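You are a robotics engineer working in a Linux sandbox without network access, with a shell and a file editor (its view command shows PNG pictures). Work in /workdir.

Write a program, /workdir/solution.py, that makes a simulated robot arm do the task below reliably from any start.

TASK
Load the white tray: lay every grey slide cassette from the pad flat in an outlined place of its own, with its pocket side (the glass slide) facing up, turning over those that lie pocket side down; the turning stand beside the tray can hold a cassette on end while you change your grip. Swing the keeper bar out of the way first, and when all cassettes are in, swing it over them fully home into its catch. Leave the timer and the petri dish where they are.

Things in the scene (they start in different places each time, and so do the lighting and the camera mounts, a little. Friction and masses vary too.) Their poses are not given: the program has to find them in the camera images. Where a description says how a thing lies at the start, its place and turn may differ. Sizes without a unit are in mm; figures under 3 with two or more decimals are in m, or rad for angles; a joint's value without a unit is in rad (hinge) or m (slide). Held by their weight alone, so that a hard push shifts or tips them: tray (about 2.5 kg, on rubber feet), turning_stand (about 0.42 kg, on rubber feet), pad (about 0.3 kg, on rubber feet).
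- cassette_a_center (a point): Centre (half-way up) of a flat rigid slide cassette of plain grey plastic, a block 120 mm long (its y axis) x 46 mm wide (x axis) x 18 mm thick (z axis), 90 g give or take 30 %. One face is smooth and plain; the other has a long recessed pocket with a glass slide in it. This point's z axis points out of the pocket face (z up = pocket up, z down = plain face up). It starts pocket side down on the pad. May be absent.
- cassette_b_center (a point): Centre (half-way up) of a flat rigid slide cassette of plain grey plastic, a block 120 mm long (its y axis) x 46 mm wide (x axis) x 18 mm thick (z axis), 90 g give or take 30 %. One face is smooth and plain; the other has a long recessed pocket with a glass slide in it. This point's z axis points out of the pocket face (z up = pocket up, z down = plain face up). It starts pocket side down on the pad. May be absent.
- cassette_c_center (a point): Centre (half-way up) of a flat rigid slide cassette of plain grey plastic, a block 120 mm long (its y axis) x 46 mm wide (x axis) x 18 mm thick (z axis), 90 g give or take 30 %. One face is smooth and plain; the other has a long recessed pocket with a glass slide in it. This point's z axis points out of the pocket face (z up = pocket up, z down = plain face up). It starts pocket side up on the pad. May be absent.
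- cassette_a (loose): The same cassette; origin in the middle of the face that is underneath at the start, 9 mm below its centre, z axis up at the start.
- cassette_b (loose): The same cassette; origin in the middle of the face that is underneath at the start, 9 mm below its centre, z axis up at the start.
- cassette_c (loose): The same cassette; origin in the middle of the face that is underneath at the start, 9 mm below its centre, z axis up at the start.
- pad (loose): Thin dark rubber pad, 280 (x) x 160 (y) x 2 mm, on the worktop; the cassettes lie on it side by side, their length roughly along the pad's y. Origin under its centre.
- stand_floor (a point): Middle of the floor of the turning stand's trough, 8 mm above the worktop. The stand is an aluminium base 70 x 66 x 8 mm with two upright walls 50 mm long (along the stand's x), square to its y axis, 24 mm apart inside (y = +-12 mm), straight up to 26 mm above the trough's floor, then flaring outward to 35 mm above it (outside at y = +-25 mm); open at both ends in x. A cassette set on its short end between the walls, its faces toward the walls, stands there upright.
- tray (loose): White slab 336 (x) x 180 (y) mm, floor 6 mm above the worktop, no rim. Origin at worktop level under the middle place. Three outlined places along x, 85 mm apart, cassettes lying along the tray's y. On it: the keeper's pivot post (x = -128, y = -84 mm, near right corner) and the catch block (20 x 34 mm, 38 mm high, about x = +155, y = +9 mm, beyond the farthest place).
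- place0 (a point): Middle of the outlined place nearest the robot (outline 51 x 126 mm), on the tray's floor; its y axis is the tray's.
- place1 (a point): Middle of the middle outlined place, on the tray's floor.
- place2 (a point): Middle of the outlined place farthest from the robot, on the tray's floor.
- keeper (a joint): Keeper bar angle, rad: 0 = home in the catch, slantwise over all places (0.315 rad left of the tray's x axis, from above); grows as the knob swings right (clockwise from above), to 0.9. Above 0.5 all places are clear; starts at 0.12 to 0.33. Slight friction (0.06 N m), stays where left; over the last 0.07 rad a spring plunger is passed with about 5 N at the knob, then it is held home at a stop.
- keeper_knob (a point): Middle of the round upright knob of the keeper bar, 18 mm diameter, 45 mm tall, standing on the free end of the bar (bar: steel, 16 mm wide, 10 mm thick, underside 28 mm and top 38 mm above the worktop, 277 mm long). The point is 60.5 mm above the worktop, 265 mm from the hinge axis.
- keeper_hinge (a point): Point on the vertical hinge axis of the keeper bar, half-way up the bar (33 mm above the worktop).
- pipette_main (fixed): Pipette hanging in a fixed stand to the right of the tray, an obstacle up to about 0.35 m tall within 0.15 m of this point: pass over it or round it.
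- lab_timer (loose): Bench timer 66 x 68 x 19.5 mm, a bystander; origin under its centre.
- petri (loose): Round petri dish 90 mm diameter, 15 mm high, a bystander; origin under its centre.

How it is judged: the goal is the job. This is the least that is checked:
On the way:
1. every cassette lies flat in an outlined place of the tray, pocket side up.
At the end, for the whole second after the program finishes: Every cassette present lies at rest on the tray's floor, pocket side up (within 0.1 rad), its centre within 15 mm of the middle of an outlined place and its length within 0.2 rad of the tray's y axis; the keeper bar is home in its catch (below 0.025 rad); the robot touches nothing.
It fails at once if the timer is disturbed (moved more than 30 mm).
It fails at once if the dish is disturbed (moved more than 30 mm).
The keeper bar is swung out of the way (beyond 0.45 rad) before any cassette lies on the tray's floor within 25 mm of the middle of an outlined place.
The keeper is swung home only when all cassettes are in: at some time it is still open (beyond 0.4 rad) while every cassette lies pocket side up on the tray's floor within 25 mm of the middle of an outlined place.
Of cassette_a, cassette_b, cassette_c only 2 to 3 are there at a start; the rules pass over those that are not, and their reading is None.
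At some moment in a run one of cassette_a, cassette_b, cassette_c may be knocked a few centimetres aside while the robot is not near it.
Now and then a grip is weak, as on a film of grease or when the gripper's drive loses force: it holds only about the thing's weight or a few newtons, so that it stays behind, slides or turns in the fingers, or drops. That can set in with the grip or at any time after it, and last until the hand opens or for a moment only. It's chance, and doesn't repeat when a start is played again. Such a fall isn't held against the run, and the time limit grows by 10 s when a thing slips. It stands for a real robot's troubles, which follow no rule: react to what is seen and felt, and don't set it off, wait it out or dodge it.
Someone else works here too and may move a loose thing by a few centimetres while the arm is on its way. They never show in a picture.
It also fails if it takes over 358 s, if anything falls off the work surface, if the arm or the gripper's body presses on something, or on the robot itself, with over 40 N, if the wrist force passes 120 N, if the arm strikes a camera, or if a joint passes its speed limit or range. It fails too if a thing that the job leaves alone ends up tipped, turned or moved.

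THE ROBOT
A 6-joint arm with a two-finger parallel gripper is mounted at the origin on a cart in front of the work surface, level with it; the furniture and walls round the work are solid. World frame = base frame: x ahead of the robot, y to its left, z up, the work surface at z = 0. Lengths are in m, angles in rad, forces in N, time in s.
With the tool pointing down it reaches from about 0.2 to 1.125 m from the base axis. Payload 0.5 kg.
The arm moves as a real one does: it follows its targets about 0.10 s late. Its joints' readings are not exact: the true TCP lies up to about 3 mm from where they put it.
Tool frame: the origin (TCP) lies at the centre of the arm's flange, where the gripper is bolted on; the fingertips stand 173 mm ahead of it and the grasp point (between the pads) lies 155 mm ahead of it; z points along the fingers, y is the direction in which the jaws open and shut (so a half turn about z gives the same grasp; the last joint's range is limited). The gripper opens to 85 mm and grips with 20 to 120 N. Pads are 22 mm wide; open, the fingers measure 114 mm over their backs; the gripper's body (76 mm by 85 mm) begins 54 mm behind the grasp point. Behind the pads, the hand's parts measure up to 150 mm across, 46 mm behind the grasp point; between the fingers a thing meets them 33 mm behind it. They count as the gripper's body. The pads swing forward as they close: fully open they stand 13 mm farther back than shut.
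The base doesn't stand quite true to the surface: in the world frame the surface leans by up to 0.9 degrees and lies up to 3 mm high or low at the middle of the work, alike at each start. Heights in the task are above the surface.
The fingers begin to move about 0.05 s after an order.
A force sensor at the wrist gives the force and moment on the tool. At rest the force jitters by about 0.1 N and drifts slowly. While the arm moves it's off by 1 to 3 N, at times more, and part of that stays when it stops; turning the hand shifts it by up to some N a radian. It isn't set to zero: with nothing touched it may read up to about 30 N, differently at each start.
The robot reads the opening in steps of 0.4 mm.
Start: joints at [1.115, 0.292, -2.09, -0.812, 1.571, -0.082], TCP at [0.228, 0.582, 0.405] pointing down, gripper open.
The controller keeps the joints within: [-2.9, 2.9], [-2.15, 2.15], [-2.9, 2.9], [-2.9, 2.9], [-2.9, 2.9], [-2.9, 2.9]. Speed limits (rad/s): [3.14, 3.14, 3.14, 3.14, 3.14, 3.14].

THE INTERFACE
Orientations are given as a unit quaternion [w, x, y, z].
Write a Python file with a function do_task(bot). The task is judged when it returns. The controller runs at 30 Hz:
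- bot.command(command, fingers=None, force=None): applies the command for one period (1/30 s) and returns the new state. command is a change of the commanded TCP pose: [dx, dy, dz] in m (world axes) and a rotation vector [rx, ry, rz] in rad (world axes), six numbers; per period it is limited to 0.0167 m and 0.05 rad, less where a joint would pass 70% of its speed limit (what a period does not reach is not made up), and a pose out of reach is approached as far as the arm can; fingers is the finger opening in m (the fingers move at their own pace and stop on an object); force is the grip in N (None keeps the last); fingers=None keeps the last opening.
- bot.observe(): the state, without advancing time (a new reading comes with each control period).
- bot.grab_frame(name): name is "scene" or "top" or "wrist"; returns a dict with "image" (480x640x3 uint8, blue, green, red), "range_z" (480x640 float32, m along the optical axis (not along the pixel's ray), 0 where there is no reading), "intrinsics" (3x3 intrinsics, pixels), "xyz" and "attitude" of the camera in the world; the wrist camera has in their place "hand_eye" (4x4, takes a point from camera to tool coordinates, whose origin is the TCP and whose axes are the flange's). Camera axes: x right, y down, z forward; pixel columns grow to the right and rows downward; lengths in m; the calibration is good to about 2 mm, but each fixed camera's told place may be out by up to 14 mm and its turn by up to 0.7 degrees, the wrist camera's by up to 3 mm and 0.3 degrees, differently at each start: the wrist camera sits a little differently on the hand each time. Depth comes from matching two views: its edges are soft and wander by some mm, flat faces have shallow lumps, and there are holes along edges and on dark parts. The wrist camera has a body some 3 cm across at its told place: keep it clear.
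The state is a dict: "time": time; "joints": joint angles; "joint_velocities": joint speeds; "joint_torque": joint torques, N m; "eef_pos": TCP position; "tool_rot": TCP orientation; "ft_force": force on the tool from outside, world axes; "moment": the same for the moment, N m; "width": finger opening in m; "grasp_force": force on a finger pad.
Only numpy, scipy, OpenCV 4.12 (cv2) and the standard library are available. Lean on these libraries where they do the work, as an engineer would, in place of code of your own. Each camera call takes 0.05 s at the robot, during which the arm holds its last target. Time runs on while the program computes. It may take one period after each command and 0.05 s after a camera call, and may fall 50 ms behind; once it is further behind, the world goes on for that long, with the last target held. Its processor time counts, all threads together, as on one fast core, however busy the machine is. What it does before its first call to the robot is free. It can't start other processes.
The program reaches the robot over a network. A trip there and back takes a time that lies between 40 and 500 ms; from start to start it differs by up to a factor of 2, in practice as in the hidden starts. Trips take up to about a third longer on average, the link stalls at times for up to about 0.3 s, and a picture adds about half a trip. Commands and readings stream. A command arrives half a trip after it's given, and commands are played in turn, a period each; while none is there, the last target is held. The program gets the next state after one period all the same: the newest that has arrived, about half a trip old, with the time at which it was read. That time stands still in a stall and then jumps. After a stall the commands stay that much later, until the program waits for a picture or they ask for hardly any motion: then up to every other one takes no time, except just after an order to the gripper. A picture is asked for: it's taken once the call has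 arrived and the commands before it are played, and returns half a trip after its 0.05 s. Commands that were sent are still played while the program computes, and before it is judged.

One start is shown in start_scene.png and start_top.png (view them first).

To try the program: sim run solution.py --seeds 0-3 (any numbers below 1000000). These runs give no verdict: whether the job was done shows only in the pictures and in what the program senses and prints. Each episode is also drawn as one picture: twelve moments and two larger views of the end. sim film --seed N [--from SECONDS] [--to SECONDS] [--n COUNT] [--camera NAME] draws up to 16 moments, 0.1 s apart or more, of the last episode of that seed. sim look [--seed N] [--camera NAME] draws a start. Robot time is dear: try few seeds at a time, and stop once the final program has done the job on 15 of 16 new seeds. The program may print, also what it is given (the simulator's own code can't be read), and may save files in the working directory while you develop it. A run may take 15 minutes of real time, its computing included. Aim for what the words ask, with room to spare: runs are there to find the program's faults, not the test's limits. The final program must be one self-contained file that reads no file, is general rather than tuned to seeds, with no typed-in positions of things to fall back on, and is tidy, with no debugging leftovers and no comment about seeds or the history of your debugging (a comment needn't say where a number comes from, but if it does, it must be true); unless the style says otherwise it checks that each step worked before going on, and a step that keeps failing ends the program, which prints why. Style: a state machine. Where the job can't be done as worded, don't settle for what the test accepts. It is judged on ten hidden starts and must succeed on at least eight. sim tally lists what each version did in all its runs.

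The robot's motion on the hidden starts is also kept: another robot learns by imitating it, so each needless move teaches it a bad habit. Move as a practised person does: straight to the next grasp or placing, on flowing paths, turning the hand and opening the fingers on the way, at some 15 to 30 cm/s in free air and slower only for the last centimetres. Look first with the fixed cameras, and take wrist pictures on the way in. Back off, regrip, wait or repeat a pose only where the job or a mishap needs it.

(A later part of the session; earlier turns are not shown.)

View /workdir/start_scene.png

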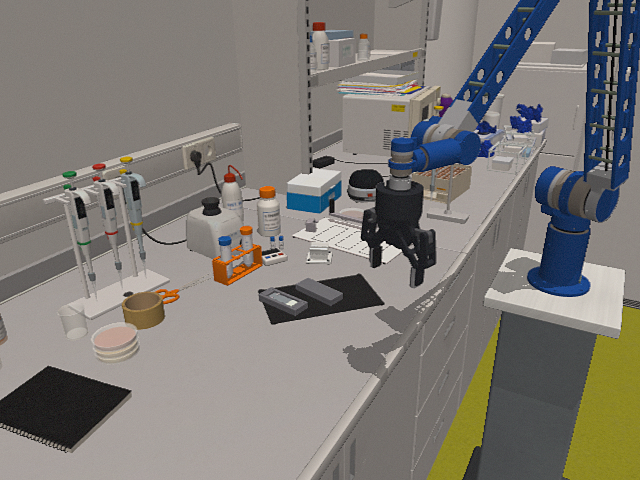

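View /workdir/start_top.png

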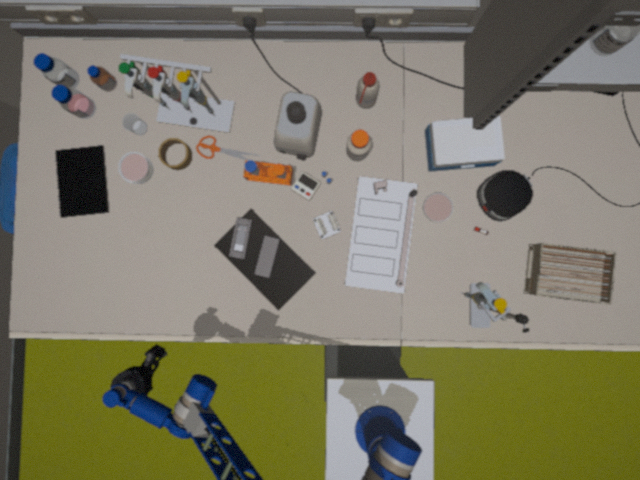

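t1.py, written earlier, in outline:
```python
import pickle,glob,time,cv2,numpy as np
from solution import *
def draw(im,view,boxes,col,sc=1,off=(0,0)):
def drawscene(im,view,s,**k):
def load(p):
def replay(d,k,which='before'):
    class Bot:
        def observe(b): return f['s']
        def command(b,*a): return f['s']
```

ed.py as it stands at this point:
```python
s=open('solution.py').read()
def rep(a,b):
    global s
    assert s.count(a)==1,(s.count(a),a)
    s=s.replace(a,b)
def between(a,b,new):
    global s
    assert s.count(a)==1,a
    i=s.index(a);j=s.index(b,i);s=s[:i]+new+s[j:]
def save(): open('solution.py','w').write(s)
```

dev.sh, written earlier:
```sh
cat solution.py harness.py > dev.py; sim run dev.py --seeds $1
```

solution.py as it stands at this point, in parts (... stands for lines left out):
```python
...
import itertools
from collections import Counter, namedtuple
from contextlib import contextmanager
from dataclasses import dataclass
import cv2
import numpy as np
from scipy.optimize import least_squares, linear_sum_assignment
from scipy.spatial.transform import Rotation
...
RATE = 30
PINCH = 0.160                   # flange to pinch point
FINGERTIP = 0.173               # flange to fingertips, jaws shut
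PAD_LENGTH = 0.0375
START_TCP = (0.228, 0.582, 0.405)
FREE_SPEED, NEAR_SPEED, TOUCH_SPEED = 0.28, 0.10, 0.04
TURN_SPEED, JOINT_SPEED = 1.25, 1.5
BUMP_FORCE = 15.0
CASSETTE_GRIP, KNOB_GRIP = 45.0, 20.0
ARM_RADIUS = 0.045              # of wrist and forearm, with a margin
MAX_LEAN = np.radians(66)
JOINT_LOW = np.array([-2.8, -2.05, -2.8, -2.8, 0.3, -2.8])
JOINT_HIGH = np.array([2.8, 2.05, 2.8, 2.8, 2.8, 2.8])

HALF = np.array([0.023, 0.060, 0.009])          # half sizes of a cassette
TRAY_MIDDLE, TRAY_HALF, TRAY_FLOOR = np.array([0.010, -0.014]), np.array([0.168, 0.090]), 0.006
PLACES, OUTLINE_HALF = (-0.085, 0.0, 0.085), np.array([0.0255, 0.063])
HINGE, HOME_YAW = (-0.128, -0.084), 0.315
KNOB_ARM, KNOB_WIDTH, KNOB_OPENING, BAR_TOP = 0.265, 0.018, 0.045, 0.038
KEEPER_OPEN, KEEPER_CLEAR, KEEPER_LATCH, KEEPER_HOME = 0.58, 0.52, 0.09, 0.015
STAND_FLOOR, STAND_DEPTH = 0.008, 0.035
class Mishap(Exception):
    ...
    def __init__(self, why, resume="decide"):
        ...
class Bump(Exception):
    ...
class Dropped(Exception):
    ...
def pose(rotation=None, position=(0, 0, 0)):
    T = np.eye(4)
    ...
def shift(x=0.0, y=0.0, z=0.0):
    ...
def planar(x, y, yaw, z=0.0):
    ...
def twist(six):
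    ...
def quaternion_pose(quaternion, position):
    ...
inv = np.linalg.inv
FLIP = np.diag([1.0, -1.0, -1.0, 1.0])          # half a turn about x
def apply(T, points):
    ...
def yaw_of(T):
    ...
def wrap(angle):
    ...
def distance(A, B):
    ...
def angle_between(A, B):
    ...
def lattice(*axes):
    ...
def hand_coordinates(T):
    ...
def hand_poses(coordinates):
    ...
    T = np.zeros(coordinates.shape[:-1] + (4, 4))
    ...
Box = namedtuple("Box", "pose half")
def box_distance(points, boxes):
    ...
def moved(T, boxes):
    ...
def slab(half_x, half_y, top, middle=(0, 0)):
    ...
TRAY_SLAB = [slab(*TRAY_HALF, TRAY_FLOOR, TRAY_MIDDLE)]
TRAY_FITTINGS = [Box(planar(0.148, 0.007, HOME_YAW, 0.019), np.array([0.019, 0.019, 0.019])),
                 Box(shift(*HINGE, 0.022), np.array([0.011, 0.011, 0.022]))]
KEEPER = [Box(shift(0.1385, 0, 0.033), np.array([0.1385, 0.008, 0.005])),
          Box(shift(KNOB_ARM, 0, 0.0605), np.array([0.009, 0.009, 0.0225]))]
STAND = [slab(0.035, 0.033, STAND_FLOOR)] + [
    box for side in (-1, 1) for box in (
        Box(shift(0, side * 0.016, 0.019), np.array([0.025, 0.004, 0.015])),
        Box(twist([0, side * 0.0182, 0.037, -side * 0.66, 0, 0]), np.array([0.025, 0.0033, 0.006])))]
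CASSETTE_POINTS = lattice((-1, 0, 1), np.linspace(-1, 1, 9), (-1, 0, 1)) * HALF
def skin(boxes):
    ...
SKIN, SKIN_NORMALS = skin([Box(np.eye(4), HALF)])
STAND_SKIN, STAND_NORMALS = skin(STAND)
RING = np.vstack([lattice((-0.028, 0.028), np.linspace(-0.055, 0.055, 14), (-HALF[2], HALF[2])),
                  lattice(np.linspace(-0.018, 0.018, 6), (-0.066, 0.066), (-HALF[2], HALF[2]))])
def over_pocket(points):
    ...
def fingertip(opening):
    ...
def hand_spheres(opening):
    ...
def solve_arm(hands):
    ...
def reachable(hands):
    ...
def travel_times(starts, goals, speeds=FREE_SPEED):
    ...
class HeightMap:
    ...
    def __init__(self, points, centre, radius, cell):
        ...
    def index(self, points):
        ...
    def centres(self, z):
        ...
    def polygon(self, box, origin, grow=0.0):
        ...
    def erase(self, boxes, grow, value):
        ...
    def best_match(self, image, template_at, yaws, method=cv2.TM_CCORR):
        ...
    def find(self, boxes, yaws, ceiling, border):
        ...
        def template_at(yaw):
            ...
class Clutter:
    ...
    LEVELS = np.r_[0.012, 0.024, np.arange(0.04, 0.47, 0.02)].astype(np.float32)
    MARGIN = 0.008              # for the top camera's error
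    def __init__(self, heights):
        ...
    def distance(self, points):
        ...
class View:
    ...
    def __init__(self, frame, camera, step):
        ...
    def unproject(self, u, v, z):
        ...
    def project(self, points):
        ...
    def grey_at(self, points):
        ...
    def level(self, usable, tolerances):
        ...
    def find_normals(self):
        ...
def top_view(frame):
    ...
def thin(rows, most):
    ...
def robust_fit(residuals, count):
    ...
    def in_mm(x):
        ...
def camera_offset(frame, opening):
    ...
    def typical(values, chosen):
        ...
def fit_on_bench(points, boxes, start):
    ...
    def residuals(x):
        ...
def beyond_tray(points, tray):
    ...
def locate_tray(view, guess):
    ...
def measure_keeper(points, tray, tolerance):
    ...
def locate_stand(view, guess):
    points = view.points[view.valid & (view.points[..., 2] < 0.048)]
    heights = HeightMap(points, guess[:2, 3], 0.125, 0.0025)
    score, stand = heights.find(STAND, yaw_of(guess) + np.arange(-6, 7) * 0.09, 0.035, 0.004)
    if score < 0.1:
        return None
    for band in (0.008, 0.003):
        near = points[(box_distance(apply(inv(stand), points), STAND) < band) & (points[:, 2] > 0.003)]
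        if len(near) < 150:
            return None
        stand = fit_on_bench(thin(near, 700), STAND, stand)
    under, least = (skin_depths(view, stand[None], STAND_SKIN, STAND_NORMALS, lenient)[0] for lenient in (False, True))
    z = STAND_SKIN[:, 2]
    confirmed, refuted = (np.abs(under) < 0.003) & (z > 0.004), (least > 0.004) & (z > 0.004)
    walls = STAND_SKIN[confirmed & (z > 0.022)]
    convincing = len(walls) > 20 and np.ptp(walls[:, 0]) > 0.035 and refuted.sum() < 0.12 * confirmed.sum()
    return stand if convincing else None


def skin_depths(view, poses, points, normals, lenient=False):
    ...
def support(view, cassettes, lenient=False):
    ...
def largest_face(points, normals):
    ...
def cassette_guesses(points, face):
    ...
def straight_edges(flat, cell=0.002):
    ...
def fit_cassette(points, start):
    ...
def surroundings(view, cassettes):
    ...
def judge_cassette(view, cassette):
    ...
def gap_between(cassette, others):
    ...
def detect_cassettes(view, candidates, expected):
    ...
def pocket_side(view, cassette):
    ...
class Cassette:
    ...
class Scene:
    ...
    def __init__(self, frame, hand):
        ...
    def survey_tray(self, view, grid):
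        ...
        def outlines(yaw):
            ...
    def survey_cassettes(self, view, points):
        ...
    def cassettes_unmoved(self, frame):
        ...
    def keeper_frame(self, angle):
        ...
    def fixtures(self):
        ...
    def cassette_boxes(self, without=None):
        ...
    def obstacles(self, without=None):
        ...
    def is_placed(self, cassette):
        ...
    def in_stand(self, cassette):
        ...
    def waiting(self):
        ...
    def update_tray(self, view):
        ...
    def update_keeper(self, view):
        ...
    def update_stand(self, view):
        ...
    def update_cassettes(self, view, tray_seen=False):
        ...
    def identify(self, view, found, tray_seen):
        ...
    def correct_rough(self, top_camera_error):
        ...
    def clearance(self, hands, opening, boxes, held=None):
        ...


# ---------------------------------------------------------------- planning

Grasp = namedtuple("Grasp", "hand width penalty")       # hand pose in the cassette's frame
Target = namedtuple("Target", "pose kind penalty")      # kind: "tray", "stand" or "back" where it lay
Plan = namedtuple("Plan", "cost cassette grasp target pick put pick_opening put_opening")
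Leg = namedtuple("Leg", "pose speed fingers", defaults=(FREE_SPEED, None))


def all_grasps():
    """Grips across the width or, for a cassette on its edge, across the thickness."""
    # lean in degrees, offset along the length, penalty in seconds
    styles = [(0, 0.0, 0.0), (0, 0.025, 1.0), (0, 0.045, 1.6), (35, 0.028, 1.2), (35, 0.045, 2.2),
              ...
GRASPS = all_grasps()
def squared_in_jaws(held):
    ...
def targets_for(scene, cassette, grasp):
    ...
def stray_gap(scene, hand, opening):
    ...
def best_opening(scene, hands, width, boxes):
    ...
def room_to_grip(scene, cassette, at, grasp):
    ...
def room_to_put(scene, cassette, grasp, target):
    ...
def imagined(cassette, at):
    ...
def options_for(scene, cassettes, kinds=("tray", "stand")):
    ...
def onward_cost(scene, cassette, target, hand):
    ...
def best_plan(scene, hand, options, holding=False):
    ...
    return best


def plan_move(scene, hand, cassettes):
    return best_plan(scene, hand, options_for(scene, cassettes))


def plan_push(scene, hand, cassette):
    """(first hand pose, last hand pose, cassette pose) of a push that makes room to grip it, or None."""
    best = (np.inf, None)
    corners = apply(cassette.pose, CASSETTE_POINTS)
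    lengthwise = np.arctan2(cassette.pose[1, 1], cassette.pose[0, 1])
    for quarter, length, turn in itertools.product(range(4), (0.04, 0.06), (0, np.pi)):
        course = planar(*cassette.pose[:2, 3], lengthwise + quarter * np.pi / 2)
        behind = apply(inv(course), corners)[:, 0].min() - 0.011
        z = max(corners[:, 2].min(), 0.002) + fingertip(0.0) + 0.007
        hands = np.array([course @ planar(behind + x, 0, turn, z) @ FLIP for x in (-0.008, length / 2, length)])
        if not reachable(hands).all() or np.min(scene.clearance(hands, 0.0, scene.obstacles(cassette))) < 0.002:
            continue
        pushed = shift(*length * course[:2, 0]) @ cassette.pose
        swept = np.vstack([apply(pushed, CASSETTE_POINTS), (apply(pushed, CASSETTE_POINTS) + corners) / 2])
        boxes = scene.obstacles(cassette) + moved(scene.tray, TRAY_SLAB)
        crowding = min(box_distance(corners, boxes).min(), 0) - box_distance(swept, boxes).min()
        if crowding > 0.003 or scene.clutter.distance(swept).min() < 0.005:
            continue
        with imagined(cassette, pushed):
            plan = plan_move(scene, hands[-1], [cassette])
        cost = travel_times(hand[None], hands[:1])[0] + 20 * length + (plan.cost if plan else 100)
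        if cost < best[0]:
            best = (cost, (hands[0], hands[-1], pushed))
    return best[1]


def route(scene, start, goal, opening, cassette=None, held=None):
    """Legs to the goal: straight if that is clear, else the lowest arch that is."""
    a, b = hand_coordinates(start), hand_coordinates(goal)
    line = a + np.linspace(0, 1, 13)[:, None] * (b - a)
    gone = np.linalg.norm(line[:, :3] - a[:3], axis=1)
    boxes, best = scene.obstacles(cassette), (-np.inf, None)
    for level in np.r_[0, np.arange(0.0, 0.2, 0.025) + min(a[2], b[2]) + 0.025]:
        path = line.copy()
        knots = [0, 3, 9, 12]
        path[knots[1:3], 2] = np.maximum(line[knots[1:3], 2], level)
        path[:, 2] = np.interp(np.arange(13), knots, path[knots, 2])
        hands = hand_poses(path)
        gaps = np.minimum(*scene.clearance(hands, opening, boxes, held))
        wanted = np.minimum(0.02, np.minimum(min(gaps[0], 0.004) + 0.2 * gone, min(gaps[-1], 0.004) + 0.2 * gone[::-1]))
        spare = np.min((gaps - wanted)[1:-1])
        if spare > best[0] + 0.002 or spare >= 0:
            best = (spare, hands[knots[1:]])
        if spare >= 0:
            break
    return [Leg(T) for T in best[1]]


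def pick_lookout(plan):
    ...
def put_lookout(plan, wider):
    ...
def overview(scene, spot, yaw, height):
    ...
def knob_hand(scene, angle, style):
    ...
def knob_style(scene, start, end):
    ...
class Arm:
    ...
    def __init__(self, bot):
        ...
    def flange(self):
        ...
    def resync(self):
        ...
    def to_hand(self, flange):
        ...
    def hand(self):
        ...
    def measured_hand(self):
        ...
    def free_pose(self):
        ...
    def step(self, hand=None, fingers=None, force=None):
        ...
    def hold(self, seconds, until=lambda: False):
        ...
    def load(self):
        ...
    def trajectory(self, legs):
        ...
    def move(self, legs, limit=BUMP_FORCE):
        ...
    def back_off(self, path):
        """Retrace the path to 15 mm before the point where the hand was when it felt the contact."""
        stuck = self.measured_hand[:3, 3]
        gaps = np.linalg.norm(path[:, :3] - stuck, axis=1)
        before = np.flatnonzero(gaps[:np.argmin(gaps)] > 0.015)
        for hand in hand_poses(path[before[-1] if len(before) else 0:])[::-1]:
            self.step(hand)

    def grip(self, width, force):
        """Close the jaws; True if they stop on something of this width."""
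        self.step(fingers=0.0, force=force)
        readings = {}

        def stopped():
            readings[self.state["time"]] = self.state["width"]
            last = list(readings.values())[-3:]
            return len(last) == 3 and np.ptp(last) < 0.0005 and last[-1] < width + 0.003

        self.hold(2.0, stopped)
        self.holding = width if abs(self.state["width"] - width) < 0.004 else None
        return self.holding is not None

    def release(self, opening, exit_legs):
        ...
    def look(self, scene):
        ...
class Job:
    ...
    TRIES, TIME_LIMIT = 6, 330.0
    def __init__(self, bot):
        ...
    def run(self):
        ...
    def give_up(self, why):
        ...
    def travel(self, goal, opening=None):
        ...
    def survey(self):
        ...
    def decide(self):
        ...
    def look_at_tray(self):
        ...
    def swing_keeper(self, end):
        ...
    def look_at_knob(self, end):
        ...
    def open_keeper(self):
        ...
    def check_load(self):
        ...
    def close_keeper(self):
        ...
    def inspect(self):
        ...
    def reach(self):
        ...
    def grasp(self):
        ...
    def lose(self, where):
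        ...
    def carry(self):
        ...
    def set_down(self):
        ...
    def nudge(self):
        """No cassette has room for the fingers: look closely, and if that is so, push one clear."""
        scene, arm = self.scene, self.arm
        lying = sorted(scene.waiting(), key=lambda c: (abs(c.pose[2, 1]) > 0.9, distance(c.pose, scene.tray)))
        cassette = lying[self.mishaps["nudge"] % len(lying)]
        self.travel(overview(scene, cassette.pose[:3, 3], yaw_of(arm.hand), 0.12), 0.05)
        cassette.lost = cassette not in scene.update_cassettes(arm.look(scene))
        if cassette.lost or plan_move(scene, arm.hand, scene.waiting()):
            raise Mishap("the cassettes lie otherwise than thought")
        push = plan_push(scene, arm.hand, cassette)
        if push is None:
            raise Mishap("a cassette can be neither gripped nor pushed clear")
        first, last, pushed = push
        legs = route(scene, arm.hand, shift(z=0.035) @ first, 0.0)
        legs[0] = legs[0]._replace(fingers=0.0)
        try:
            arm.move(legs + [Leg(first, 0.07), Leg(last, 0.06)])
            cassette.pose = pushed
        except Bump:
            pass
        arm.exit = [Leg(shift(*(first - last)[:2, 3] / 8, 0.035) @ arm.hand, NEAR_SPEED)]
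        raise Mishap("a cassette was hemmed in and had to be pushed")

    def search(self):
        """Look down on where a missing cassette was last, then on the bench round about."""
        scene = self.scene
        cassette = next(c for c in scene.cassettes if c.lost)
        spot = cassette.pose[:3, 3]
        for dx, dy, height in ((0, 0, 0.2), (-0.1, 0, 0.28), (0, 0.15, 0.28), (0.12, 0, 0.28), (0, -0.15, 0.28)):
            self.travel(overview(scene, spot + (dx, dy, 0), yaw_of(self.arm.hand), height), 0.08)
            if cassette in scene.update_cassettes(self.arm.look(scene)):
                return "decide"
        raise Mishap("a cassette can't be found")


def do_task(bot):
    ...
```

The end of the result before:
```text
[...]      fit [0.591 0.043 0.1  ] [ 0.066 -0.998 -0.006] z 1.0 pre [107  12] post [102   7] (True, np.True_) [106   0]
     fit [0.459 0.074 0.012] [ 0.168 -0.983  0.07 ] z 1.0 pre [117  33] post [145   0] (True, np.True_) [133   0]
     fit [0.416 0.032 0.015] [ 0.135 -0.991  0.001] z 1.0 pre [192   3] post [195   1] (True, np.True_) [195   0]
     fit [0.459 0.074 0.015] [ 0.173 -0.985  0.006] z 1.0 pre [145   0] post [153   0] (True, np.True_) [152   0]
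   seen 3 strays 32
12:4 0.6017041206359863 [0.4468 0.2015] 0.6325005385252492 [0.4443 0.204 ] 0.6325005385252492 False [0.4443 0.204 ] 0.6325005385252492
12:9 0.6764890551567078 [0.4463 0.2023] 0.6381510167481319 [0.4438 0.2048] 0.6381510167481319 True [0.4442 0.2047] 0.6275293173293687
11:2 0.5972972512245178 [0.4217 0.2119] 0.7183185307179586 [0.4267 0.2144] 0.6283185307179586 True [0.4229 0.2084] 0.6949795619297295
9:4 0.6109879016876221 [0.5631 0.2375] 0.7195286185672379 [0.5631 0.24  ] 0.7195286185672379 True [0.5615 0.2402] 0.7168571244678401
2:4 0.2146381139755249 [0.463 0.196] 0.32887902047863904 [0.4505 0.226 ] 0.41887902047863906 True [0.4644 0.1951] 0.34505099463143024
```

```bash
cd /workdir; python3 - <<'E'
from t1 import *
import solution as S
np.set_printoptions(suppress=True,precision=4,linewidth=200)
fb=S.fit_on_bench
def f(p,b,st):
    T=fb(p,b,st);u,l=(skin_depths(v,T[None],STAND_SKIN,STAND_NORMALS,x)[0] for x in(0,1));z=STAND_SKIN[:,2];c=(abs(u)<.003)&(z>.004);r=(l>.004)&(z>.004)
    print('  ',len(p),T[:2,3],yaw_of(T),c.sum(),r.sum(),(c&(z>.022)).sum(),(STAND_SKIN[r]*1e3).round().tolist()[:14]);return T
S.fit_on_bench=f
for a in ('12:4','12:9','11:2','9:4','2:4'):
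    r,k=a.split(':');d=load(glob.glob('runs/%s_*'%r)[0]);s,v,arm=replay(d,int(k));print(a);print(s.update_stand(v))
E
```

```text
12:4
   700 [0.4486 0.1981] 0.6301859926303771 39 68 3 [[-32.0, -31.0, 8.0], [-27.0, -31.0, 8.0], [-21.0, -31.0, 8.0], [-15.0, -31.0, 8.0], [-9.0, -31.0, 8.0], [-3.0, -31.0, 8.0], [3.0, -31.0, 8.0], [9.0, -31.0, 8.0], [15.0, -31.0, 8.0], [21.0, -31.0, 8.0], [27.0, -31.0, 8.0], [32.0, -31.0, 8.0], [-23.0, -20.0, 19.0], [-23.0, -20.0, 25.0]]
   700 [0.4488 0.1982] 0.6313126963210985 38 68 3 [[-32.0, -31.0, 8.0], [-27.0, -31.0, 8.0], [-21.0, -31.0, 8.0], [-15.0, -31.0, 8.0], [-9.0, -31.0, 8.0], [-3.0, -31.0, 8.0], [3.0, -31.0, 8.0], [9.0, -31.0, 8.0], [15.0, -31.0, 8.0], [21.0, -31.0, 8.0], [27.0, -31.0, 8.0], [32.0, -31.0, 8.0], [-23.0, -20.0, 19.0], [-23.0, -20.0, 25.0]]
False
12:9
   700 [0.444  0.2046] 0.6284939552585473 135 0 56 []
   700 [0.4442 0.2047] 0.6275293173293687 134 0 55 []
True
11:2
   700 [0.4228 0.2083] 0.6926319000170555 127 0 47 []
   700 [0.4229 0.2084] 0.6949795619297295 127 0 47 []
True
9:4
   700 [0.5619 0.2405] 0.7173213670542069 123 0 48 []
   700 [0.5615 0.2402] 0.7168571244678401 127 0 48 []
True
2:4
   700 [0.4646 0.1952] 0.3442026287063095 93 0 24 []
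   700 [0.4644 0.1951] 0.34505099463143024 93 0 24 []
True
```

```bash
cd /workdir; python3 - <<'E'
from ed import *
rep("""    for band in (0.008, 0.003):
        near = points[(box_distance(apply(inv(stand)""","""    # Seen from one side, a wall's two faces are easily confused: settle that by what is in sight.
    trials = np.array([stand @ shift(x, y) for x in (0, -0.004, 0.004) for y in np.arange(-5, 6) * 0.002])
    under = skin_depths(view, trials, STAND_SKIN, STAND_NORMALS)[:, STAND_SKIN[:, 2] > 0.004]
    stand = trials[np.argmax(np.sum(np.abs(under) < 0.002, 1) - 2 * np.sum(under > 0.004, 1))]
    for band in (0.005, 0.003):
        near = points[(box_distance(apply(inv(stand)""")
save()
E
cat > t10.py <<'E'
from t1 import *
np.set_printoptions(suppress=True,precision=3,linewidth=200)
d=load(glob.glob('runs/12_*')[0]);s,v,arm=replay(d,4);print(s.update_stand(v),s.stand[:2,3])
def P(p): print('   plan',None if p is None else (round(p.cost,1),p.pick[:3,3],np.degrees(hand_coordinates(p.pick)[3:]).round(),p.pick_opening,p.put[:3,3],p.target.kind))
d=load(glob.glob('runs/11_*')[0])
for k in (11,12):
  s,v,arm=replay(d,k);s.update_cassettes(v,True);print([(inv(s.tray)@c.pose)[:2,3] for c in s.cassettes])
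  t=time.time();P(plan_move(s,arm.hand,s.waiting()));print(time.time()-t)
  for c in s.cassettes:
    t=time.time();p=plan_push(s,arm.hand,c);print(p and [(inv(s.tray)@x)[:3,3] for x in p],time.time()-t)
    if p:
        with imagined(c,p[2]): P(plan_move(s,p[1],[c]))
# sweep of jammed layouts in the tray
rng=np.random.default_rng(0);s.strays=np.empty((0,3));res=Counter()
for i in range(40):
    k=rng.integers(3);side=1 if k==0 else -1 if k==2 else rng.choice([-1,1])
    s.cassettes=[Cassette(s.tray@planar(x,0,0,.015)) for x in PLACES];c=s.cassettes[k];dy=rng.uniform(-.03,.05);g=rng.uniform(0,.02)
    c.pose=s.tray@planar(PLACES[k]+side*(.039-g),dy,0,.015)
    p=plan_move(s,arm.hand,s.waiting())
    if p: res['direct']+=1;continue
    q=plan_push(s,arm.hand,c)
    if not q: res['stuck']+=1;print(k,side,dy,g);continue
    with imagined(c,q[2]): ok=plan_move(s,q[1],[c]) is not None
    res['push',ok]+=1
    if not ok: print('no',k,side,dy,g)
print(res)
E
OMP_NUM_THREADS=1 python3 t10.py
```

```text
True [0.444 0.205]
[array([-0.042, -0.025]), array([-0.088, -0.002])]
   plan None
0.16153717041015625
None 0.014560461044311523
[array([-0.087,  0.077,  0.026]), array([-0.087,  0.029,  0.026]), array([-0.088, -0.042,  0.015])] 0.43777990341186523
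   plan None
[array([-0.084, -0.023]), array([-0.127,  0.002])]
   plan None
0.2617311477661133
None 0.014844417572021484
[array([-0.119,  0.081,  0.026]), array([-0.126,  0.013,  0.026]), array([-0.133, -0.058,  0.015])] 0.347900390625
   plan None
no 2 -1 -0.008417062898890375 0.0008194704787238938
no 2 -1 0.0038149776958126755 0.0005663934229092594
no 0 1 -0.005180649955283546 0.009716707176635782
no 2 -1 0.01572238645838088 0.006437387821518843
no 2 -1 -0.002967101959429338 0.007832380010563226
no 2 -1 -0.023278772513409214 0.016652882953067955
no 1 1 -0.010850444560563825 0.017529684616214077
no 0 1 -0.0031106351563471683 0.0030055893378967812
no 2 -1 -0.02583829591484723 0.008091036796430565
no 0 1 -0.014118956439259572 0.001815060912382438
no 1 1 -0.006104309374486191 0.013439897559127188
0 1 -0.021560377634381636 0.012582163030794185
no 2 -1 0.009991665095011766 0.008504572496981512
no 2 -1 -0.020805389337527583 0.014580302341526187
no 0 1 -0.01141016642885569 0.01603761157436616
Counter({'direct': 19, ('push', False): 14, ('push', True): 6, 'stuck': 1})
```

```bash
cd /workdir; cat > t11.py <<'E'
from t1 import *
np.set_printoptions(suppress=True,precision=3,linewidth=200)
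d=load(glob.glob('runs/11_*')[0]);s,v,arm=replay(d,11);s.update_cassettes(v,True);print(s.tray[:2,3],s.keeper,s.stand[:2,3])
for x in (-.085,-.042,0,.046,.085):
 for y in(-.08,-.1):
  o=[]
  for turn,lean in((90,0),(-90,0),(90,20),(-90,-20),(0,0),(0,20)):
    h=(s.tray@hand_poses([x,y,.026,np.radians(turn),np.radians(lean),0]))[None]
    a=solve_arm(h)[1][0];sp=hand_spheres(0.);P=apply(h[0],sp[:,:3]);g=box_distance(P,s.fixtures())-sp[:,3]
    o.append('%5.0f/%3.0f(%d)'%((s.clutter.distance(a).min()-ARM_RADIUS)*1e3,g.min()*1e3,g.argmin()))
  print(x,y,*o)
E
python3 t11.py
```

```text
[ 0.553 -0.067] 0.5623628560956807 [0.423 0.208]
-0.085 -0.08    -5/ -3(2)    -5/ -3(38)    63/ -3(62)    63/ -3(42)    -5/ -3(10)     5/ -4(22)
-0.085 -0.1   -25/ -3(26)   -25/ -3(6)    43/ -4(22)    43/ -4(90)   -25/ -3(26)    -2/ -4(74)
-0.042 -0.08     6/  3(66)     6/  3(46)    67/  3(65)    67/  3(45)     6/  1(10)   -12/  1(10)
-0.042 -0.1    -7/ -3(6)    -7/ -3(26)    48/ -4(74)    48/ -4(30)    -7/ -3(2)   -28/ -4(18)
0 -0.08     2/ 13(66)     2/ 13(46)    49/ 13(65)    49/ 13(45)     2/ 11(10)   -29/ 11(9)
0 -0.1    -9/ -3(62)    -9/ -3(42)    33/ -3(66)    33/ -3(46)    -9/ -3(10)   -41/ -4(22)
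0.046 -0.08   -15/ 24(66)   -15/ 24(46)    30/ 23(64)    30/ 23(44)   -15/ 22(10)    -7/ 22(9)
0.046 -0.1   -30/  5(66)   -30/  5(46)    18/  5(65)    18/  5(45)   -30/  3(10)   -12/  3(10)
0.085 -0.08   -23/ 20(53)   -23/ 20(111)    26/ 32(64)    26/ 32(44)   -23/ 18(55)    20/ 20(55)
0.085 -0.1   -39/  2(53)   -39/  2(111)    13/ 14(65)    13/ 14(45)   -39/  2(55)     7/  1(55)
```

```bash
cd /workdir; python3 - <<'E'
from ed import *
rep('Leg = namedtuple(','Nudge = namedtuple("Nudge", "cost first last opening drags result")     # result: the cassette\'s new pose\nLeg = namedtuple(')
between("def plan_push(","def route(",'''def nudges_along(scene, hand, cassette, course, length):
    """Ways to move a cassette along the course's x axis: push it from behind, or drag it by its rims."""
    outline = apply(inv(course) @ cassette.pose, CASSETTE_POINTS)
    step = shift(*length * course[:2, 0])
    lengthwise = np.arctan2(cassette.pose[1, 1], cassette.pose[0, 1])
    for drags, turn, lean in itertools.product((False, True), (0, np.pi), (0, 0.35)):
        if drags and abs(cassette.pose[2, 2]) < 0.98:
            continue
        opening = 0.02 if drags else 0.0
        corner = fingertip(opening) * np.cos(lean) + 0.011 * np.sin(lean)
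        if drags:
            first = hand_poses([*cassette.pose[:3, 3] + (0, 0, HALF[2] + corner), lengthwise + turn, lean, 0])
            last, lifted = step @ first, shift(z=0.008)
        else:
            last = step @ course @ hand_poses([outline[:, 0].min() - 0.011, 0,
                                               max(outline[:, 2].min(), 0.002) + corner + 0.007, turn, lean, 0])
            first, lifted = shift(*-(length + 0.008) * course[:2, 0]) @ last, np.eye(4)
        hands = np.array([lifted @ first, shift(z=0.03) @ first, lifted @ last])
        if reachable(hands).all() and np.min(scene.clearance(hands, opening, scene.obstacles(cassette))) > 0.002:
            cost = travel_times(hand[None], hands[:1])[0] + 30 * length + 3 * lean + 3 * drags
            yield Nudge(cost, first, last, opening, drags, step @ cassette.pose)


def plan_nudge(scene, hand, cassette, may_drag):
    """The quickest nudge that makes room to grip the cassette; failing that any nudge, or None."""
    points = apply(cassette.pose, CASSETTE_POINTS)
    boxes = scene.obstacles(cassette) + moved(scene.tray, TRAY_SLAB)
    lengthwise = np.arctan2(cassette.pose[1, 1], cassette.pose[0, 1])
    nudges = []
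    for quarter, length in itertools.product(range(4), (0.028, 0.042, 0.06)):
        course = planar(*cassette.pose[:2, 3], lengthwise + quarter * np.pi / 2)
        swept = np.vstack([points + share * length * course[:3, 0] for share in (0.5, 1)])
        crowding = min(box_distance(points, boxes).min(), 0) - box_distance(swept, boxes).min()
        if crowding < 0.003 and scene.clutter.distance(swept).min() > 0.005:
            ways = [way for way in nudges_along(scene, hand, cassette, course, length) if may_drag or not way.drags]
            nudges += sorted(ways, key=lambda way: way.cost)[:1]
    nudges.sort(key=lambda nudge: nudge.cost)
    for nudge in nudges:
        with imagined(cassette, nudge.result):
            plan = plan_move(scene, nudge.last, [cassette])
        if plan and plan.pick_opening > plan.grasp.width + 0.012:
            return nudge
    return nudges[-1] if nudges else None


''')
between("        push = plan_push(scene","    def search(",'''        nudge = plan_nudge(scene, arm.hand, cassette, may_drag=self.mishaps["nudge"] % 3 < 2)
        if nudge is None:
            raise Mishap("a cassette can be neither gripped nor nudged clear")
        legs = route(scene, arm.hand, shift(z=0.025) @ nudge.first, nudge.opening)
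        legs[0] = legs[0]._replace(fingers=nudge.opening)
        try:
            arm.move(legs + [Leg(nudge.first, TOUCH_SPEED)])
            depth = arm.press(DRAG_FORCE) if nudge.drags else 0.0
            arm.move([Leg(shift(z=-depth) @ nudge.last, TOUCH_SPEED)], 2.5 * BUMP_FORCE)
            cassette.pose = nudge.result
        except Bump:
            pass
        retreat = np.zeros(2) if nudge.drags else (nudge.first - nudge.last)[:2, 3] / 8
        arm.exit = [Leg(shift(*retreat, 0.035) @ arm.hand, NEAR_SPEED)]
        raise Mishap("a cassette was hemmed in and had to be nudged")

''')
rep("look closely, and if that is so, push one clear","look closely, and if that is so, move one clear")
rep("BUMP_FORCE = 15.0","BUMP_FORCE, DRAG_FORCE = 15.0, 7.0")
rep("    def grip(self",'''    def press(self, force):
        """Creep down until the fingertips bear this force; returns how far that was."""
        start = self.hand
        for depth in np.arange(0, 0.006, 0.003 / RATE):
            if self.state["ft_force"][2] - self.free_force[2] > force:
                break
            self.step(shift(z=-depth) @ start)
        return depth

    def grip(self''')
save()
E
sed -i 's/p=plan_push(s,arm.hand,c);print(p and \[(inv(s.tray)@x)\[:3,3\] for x in p\]/p=plan_nudge(s,arm.hand,c,True);print(p and [p.drags]+[(inv(s.tray)@x)[:3,3] for x in (p.first,p.result)]/; s/imagined(c,p\[2\]): P(plan_move(s,p\[1\]/imagined(c,p.result): P(plan_move(s,p.last/; s/q=plan_push(s,arm.hand,c)/q=plan_nudge(s,arm.hand,c,True)/; s/imagined(c,q\[2\]): ok=plan_move(s,q\[1\]/imagined(c,q.result): ok=plan_move(s,q.last/; s/res\[.push.,ok\]/res["drag" if q.drags else "push",ok]/' t10.py;OMP_NUM_THREADS=1 python3 t10.py; sh dev.sh 7
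```

```text
True [0.444 0.205]
[array([-0.042, -0.025]), array([-0.088, -0.002])]
   plan None
0.15893006324768066
[True, array([-0.042, -0.025,  0.037]), array([-0.014, -0.027,  0.015])] 0.4000873565673828
   plan (np.float64(0.2), array([ 0.537, -0.093,  0.02 ]), array([84., -0., -0.]), np.float64(0.06), array([ 0.553, -0.067,  0.02 ]), 'tray')
[True, array([-0.088, -0.002,  0.037]), array([-0.087,  0.026,  0.015])] 0.515082597732544
   plan (np.float64(1.7), array([0.47 , 0.009, 0.02 ]), array([86., -0., -0.]), np.float64(0.068), array([ 0.64 , -0.027,  0.02 ]), 'tray')
[array([-0.084, -0.023]), array([-0.127,  0.002])]
   plan None
0.2614121437072754
[True, array([-0.084, -0.023,  0.037]), array([-0.056, -0.026,  0.015])] 0.22825264930725098
   plan (np.float64(0.3), array([ 0.496, -0.09 ,  0.02 ]), array([81., -0.,  0.]), np.float64(0.06), array([ 0.553, -0.067,  0.02 ]), 'tray')
[True, array([-0.127,  0.002,  0.037]), array([-0.124,  0.03 ,  0.015])] 0.6116764545440674
   plan (np.float64(1.8), array([0.438, 0.015, 0.02 ]), array([81., -0., -0.]), np.float64(0.068), array([ 0.64 , -0.027,  0.02 ]), 'tray')
Counter({'direct': 19, ('push', True): 13, ('drag', True): 8})
seed 7: ran (71.03 s, 2.47 s of it while the program computed)
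  peaks (forces smoothed over 0.04 s; joint_speed as a share of its limit): {'wrist_N': 15.09, 'joint_speed': 0.45}; upsets: ['cassette_a knocked at 46.2 s']
  printed:
    48.8 s, inspect: a cassette is not in its place
    54.5 s, nudge: a cassette was hemmed in and had to be nudged
    Done after 69.6 s: 2 cassettes in, keeper home.
    /workdir/runs/13_2160.pkl keeper -0.0002 [[-0.3, 1.4, 15.0, -0.008, 1], [-90.5, -0.7, 15.0, -0.026, 1]]
seed 7 drawn, picture: /workdir/pics/film_22_7.png
1 run
```

```bash
cd /workdir; python3 show.py runs/13_* 9 18 | tail -14
```

View /tmp/a.png

View /tmp/b.png

```text
44.1 check_load 
46.7 inspect 
48.8 PRINT 48.8 s, inspect: a cassette is not in its place
48.8 nudge 
54.5 PRINT 54.5 s, nudge: a cassette was hemmed in and had to be nudged
54.5 reach [538.5 -92.   20.2] [84.  0. -0.] open 0.068 tray
56.1 grasp [538.9 -94.4  20.3] [85. -0. -0.] open 0.06 tray
57.6 carry 
59.0 set_down [556.7 -69.2  20.1] [87. -0. -0.] open 0.068 tray
60.2 check_load 
63.0 close_keeper 
66.9 inspect 
69.6 PRINT Done after 69.6 s: 2 cassettes in, keeper home.
69.6 PRINT /workdir/runs/13_2160.pkl keeper -0.0002 [[-0.3, 1.4, 15.0, -0.008, 1], [-90.5, -0.7, 15.0, -0.026, 1]]
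```

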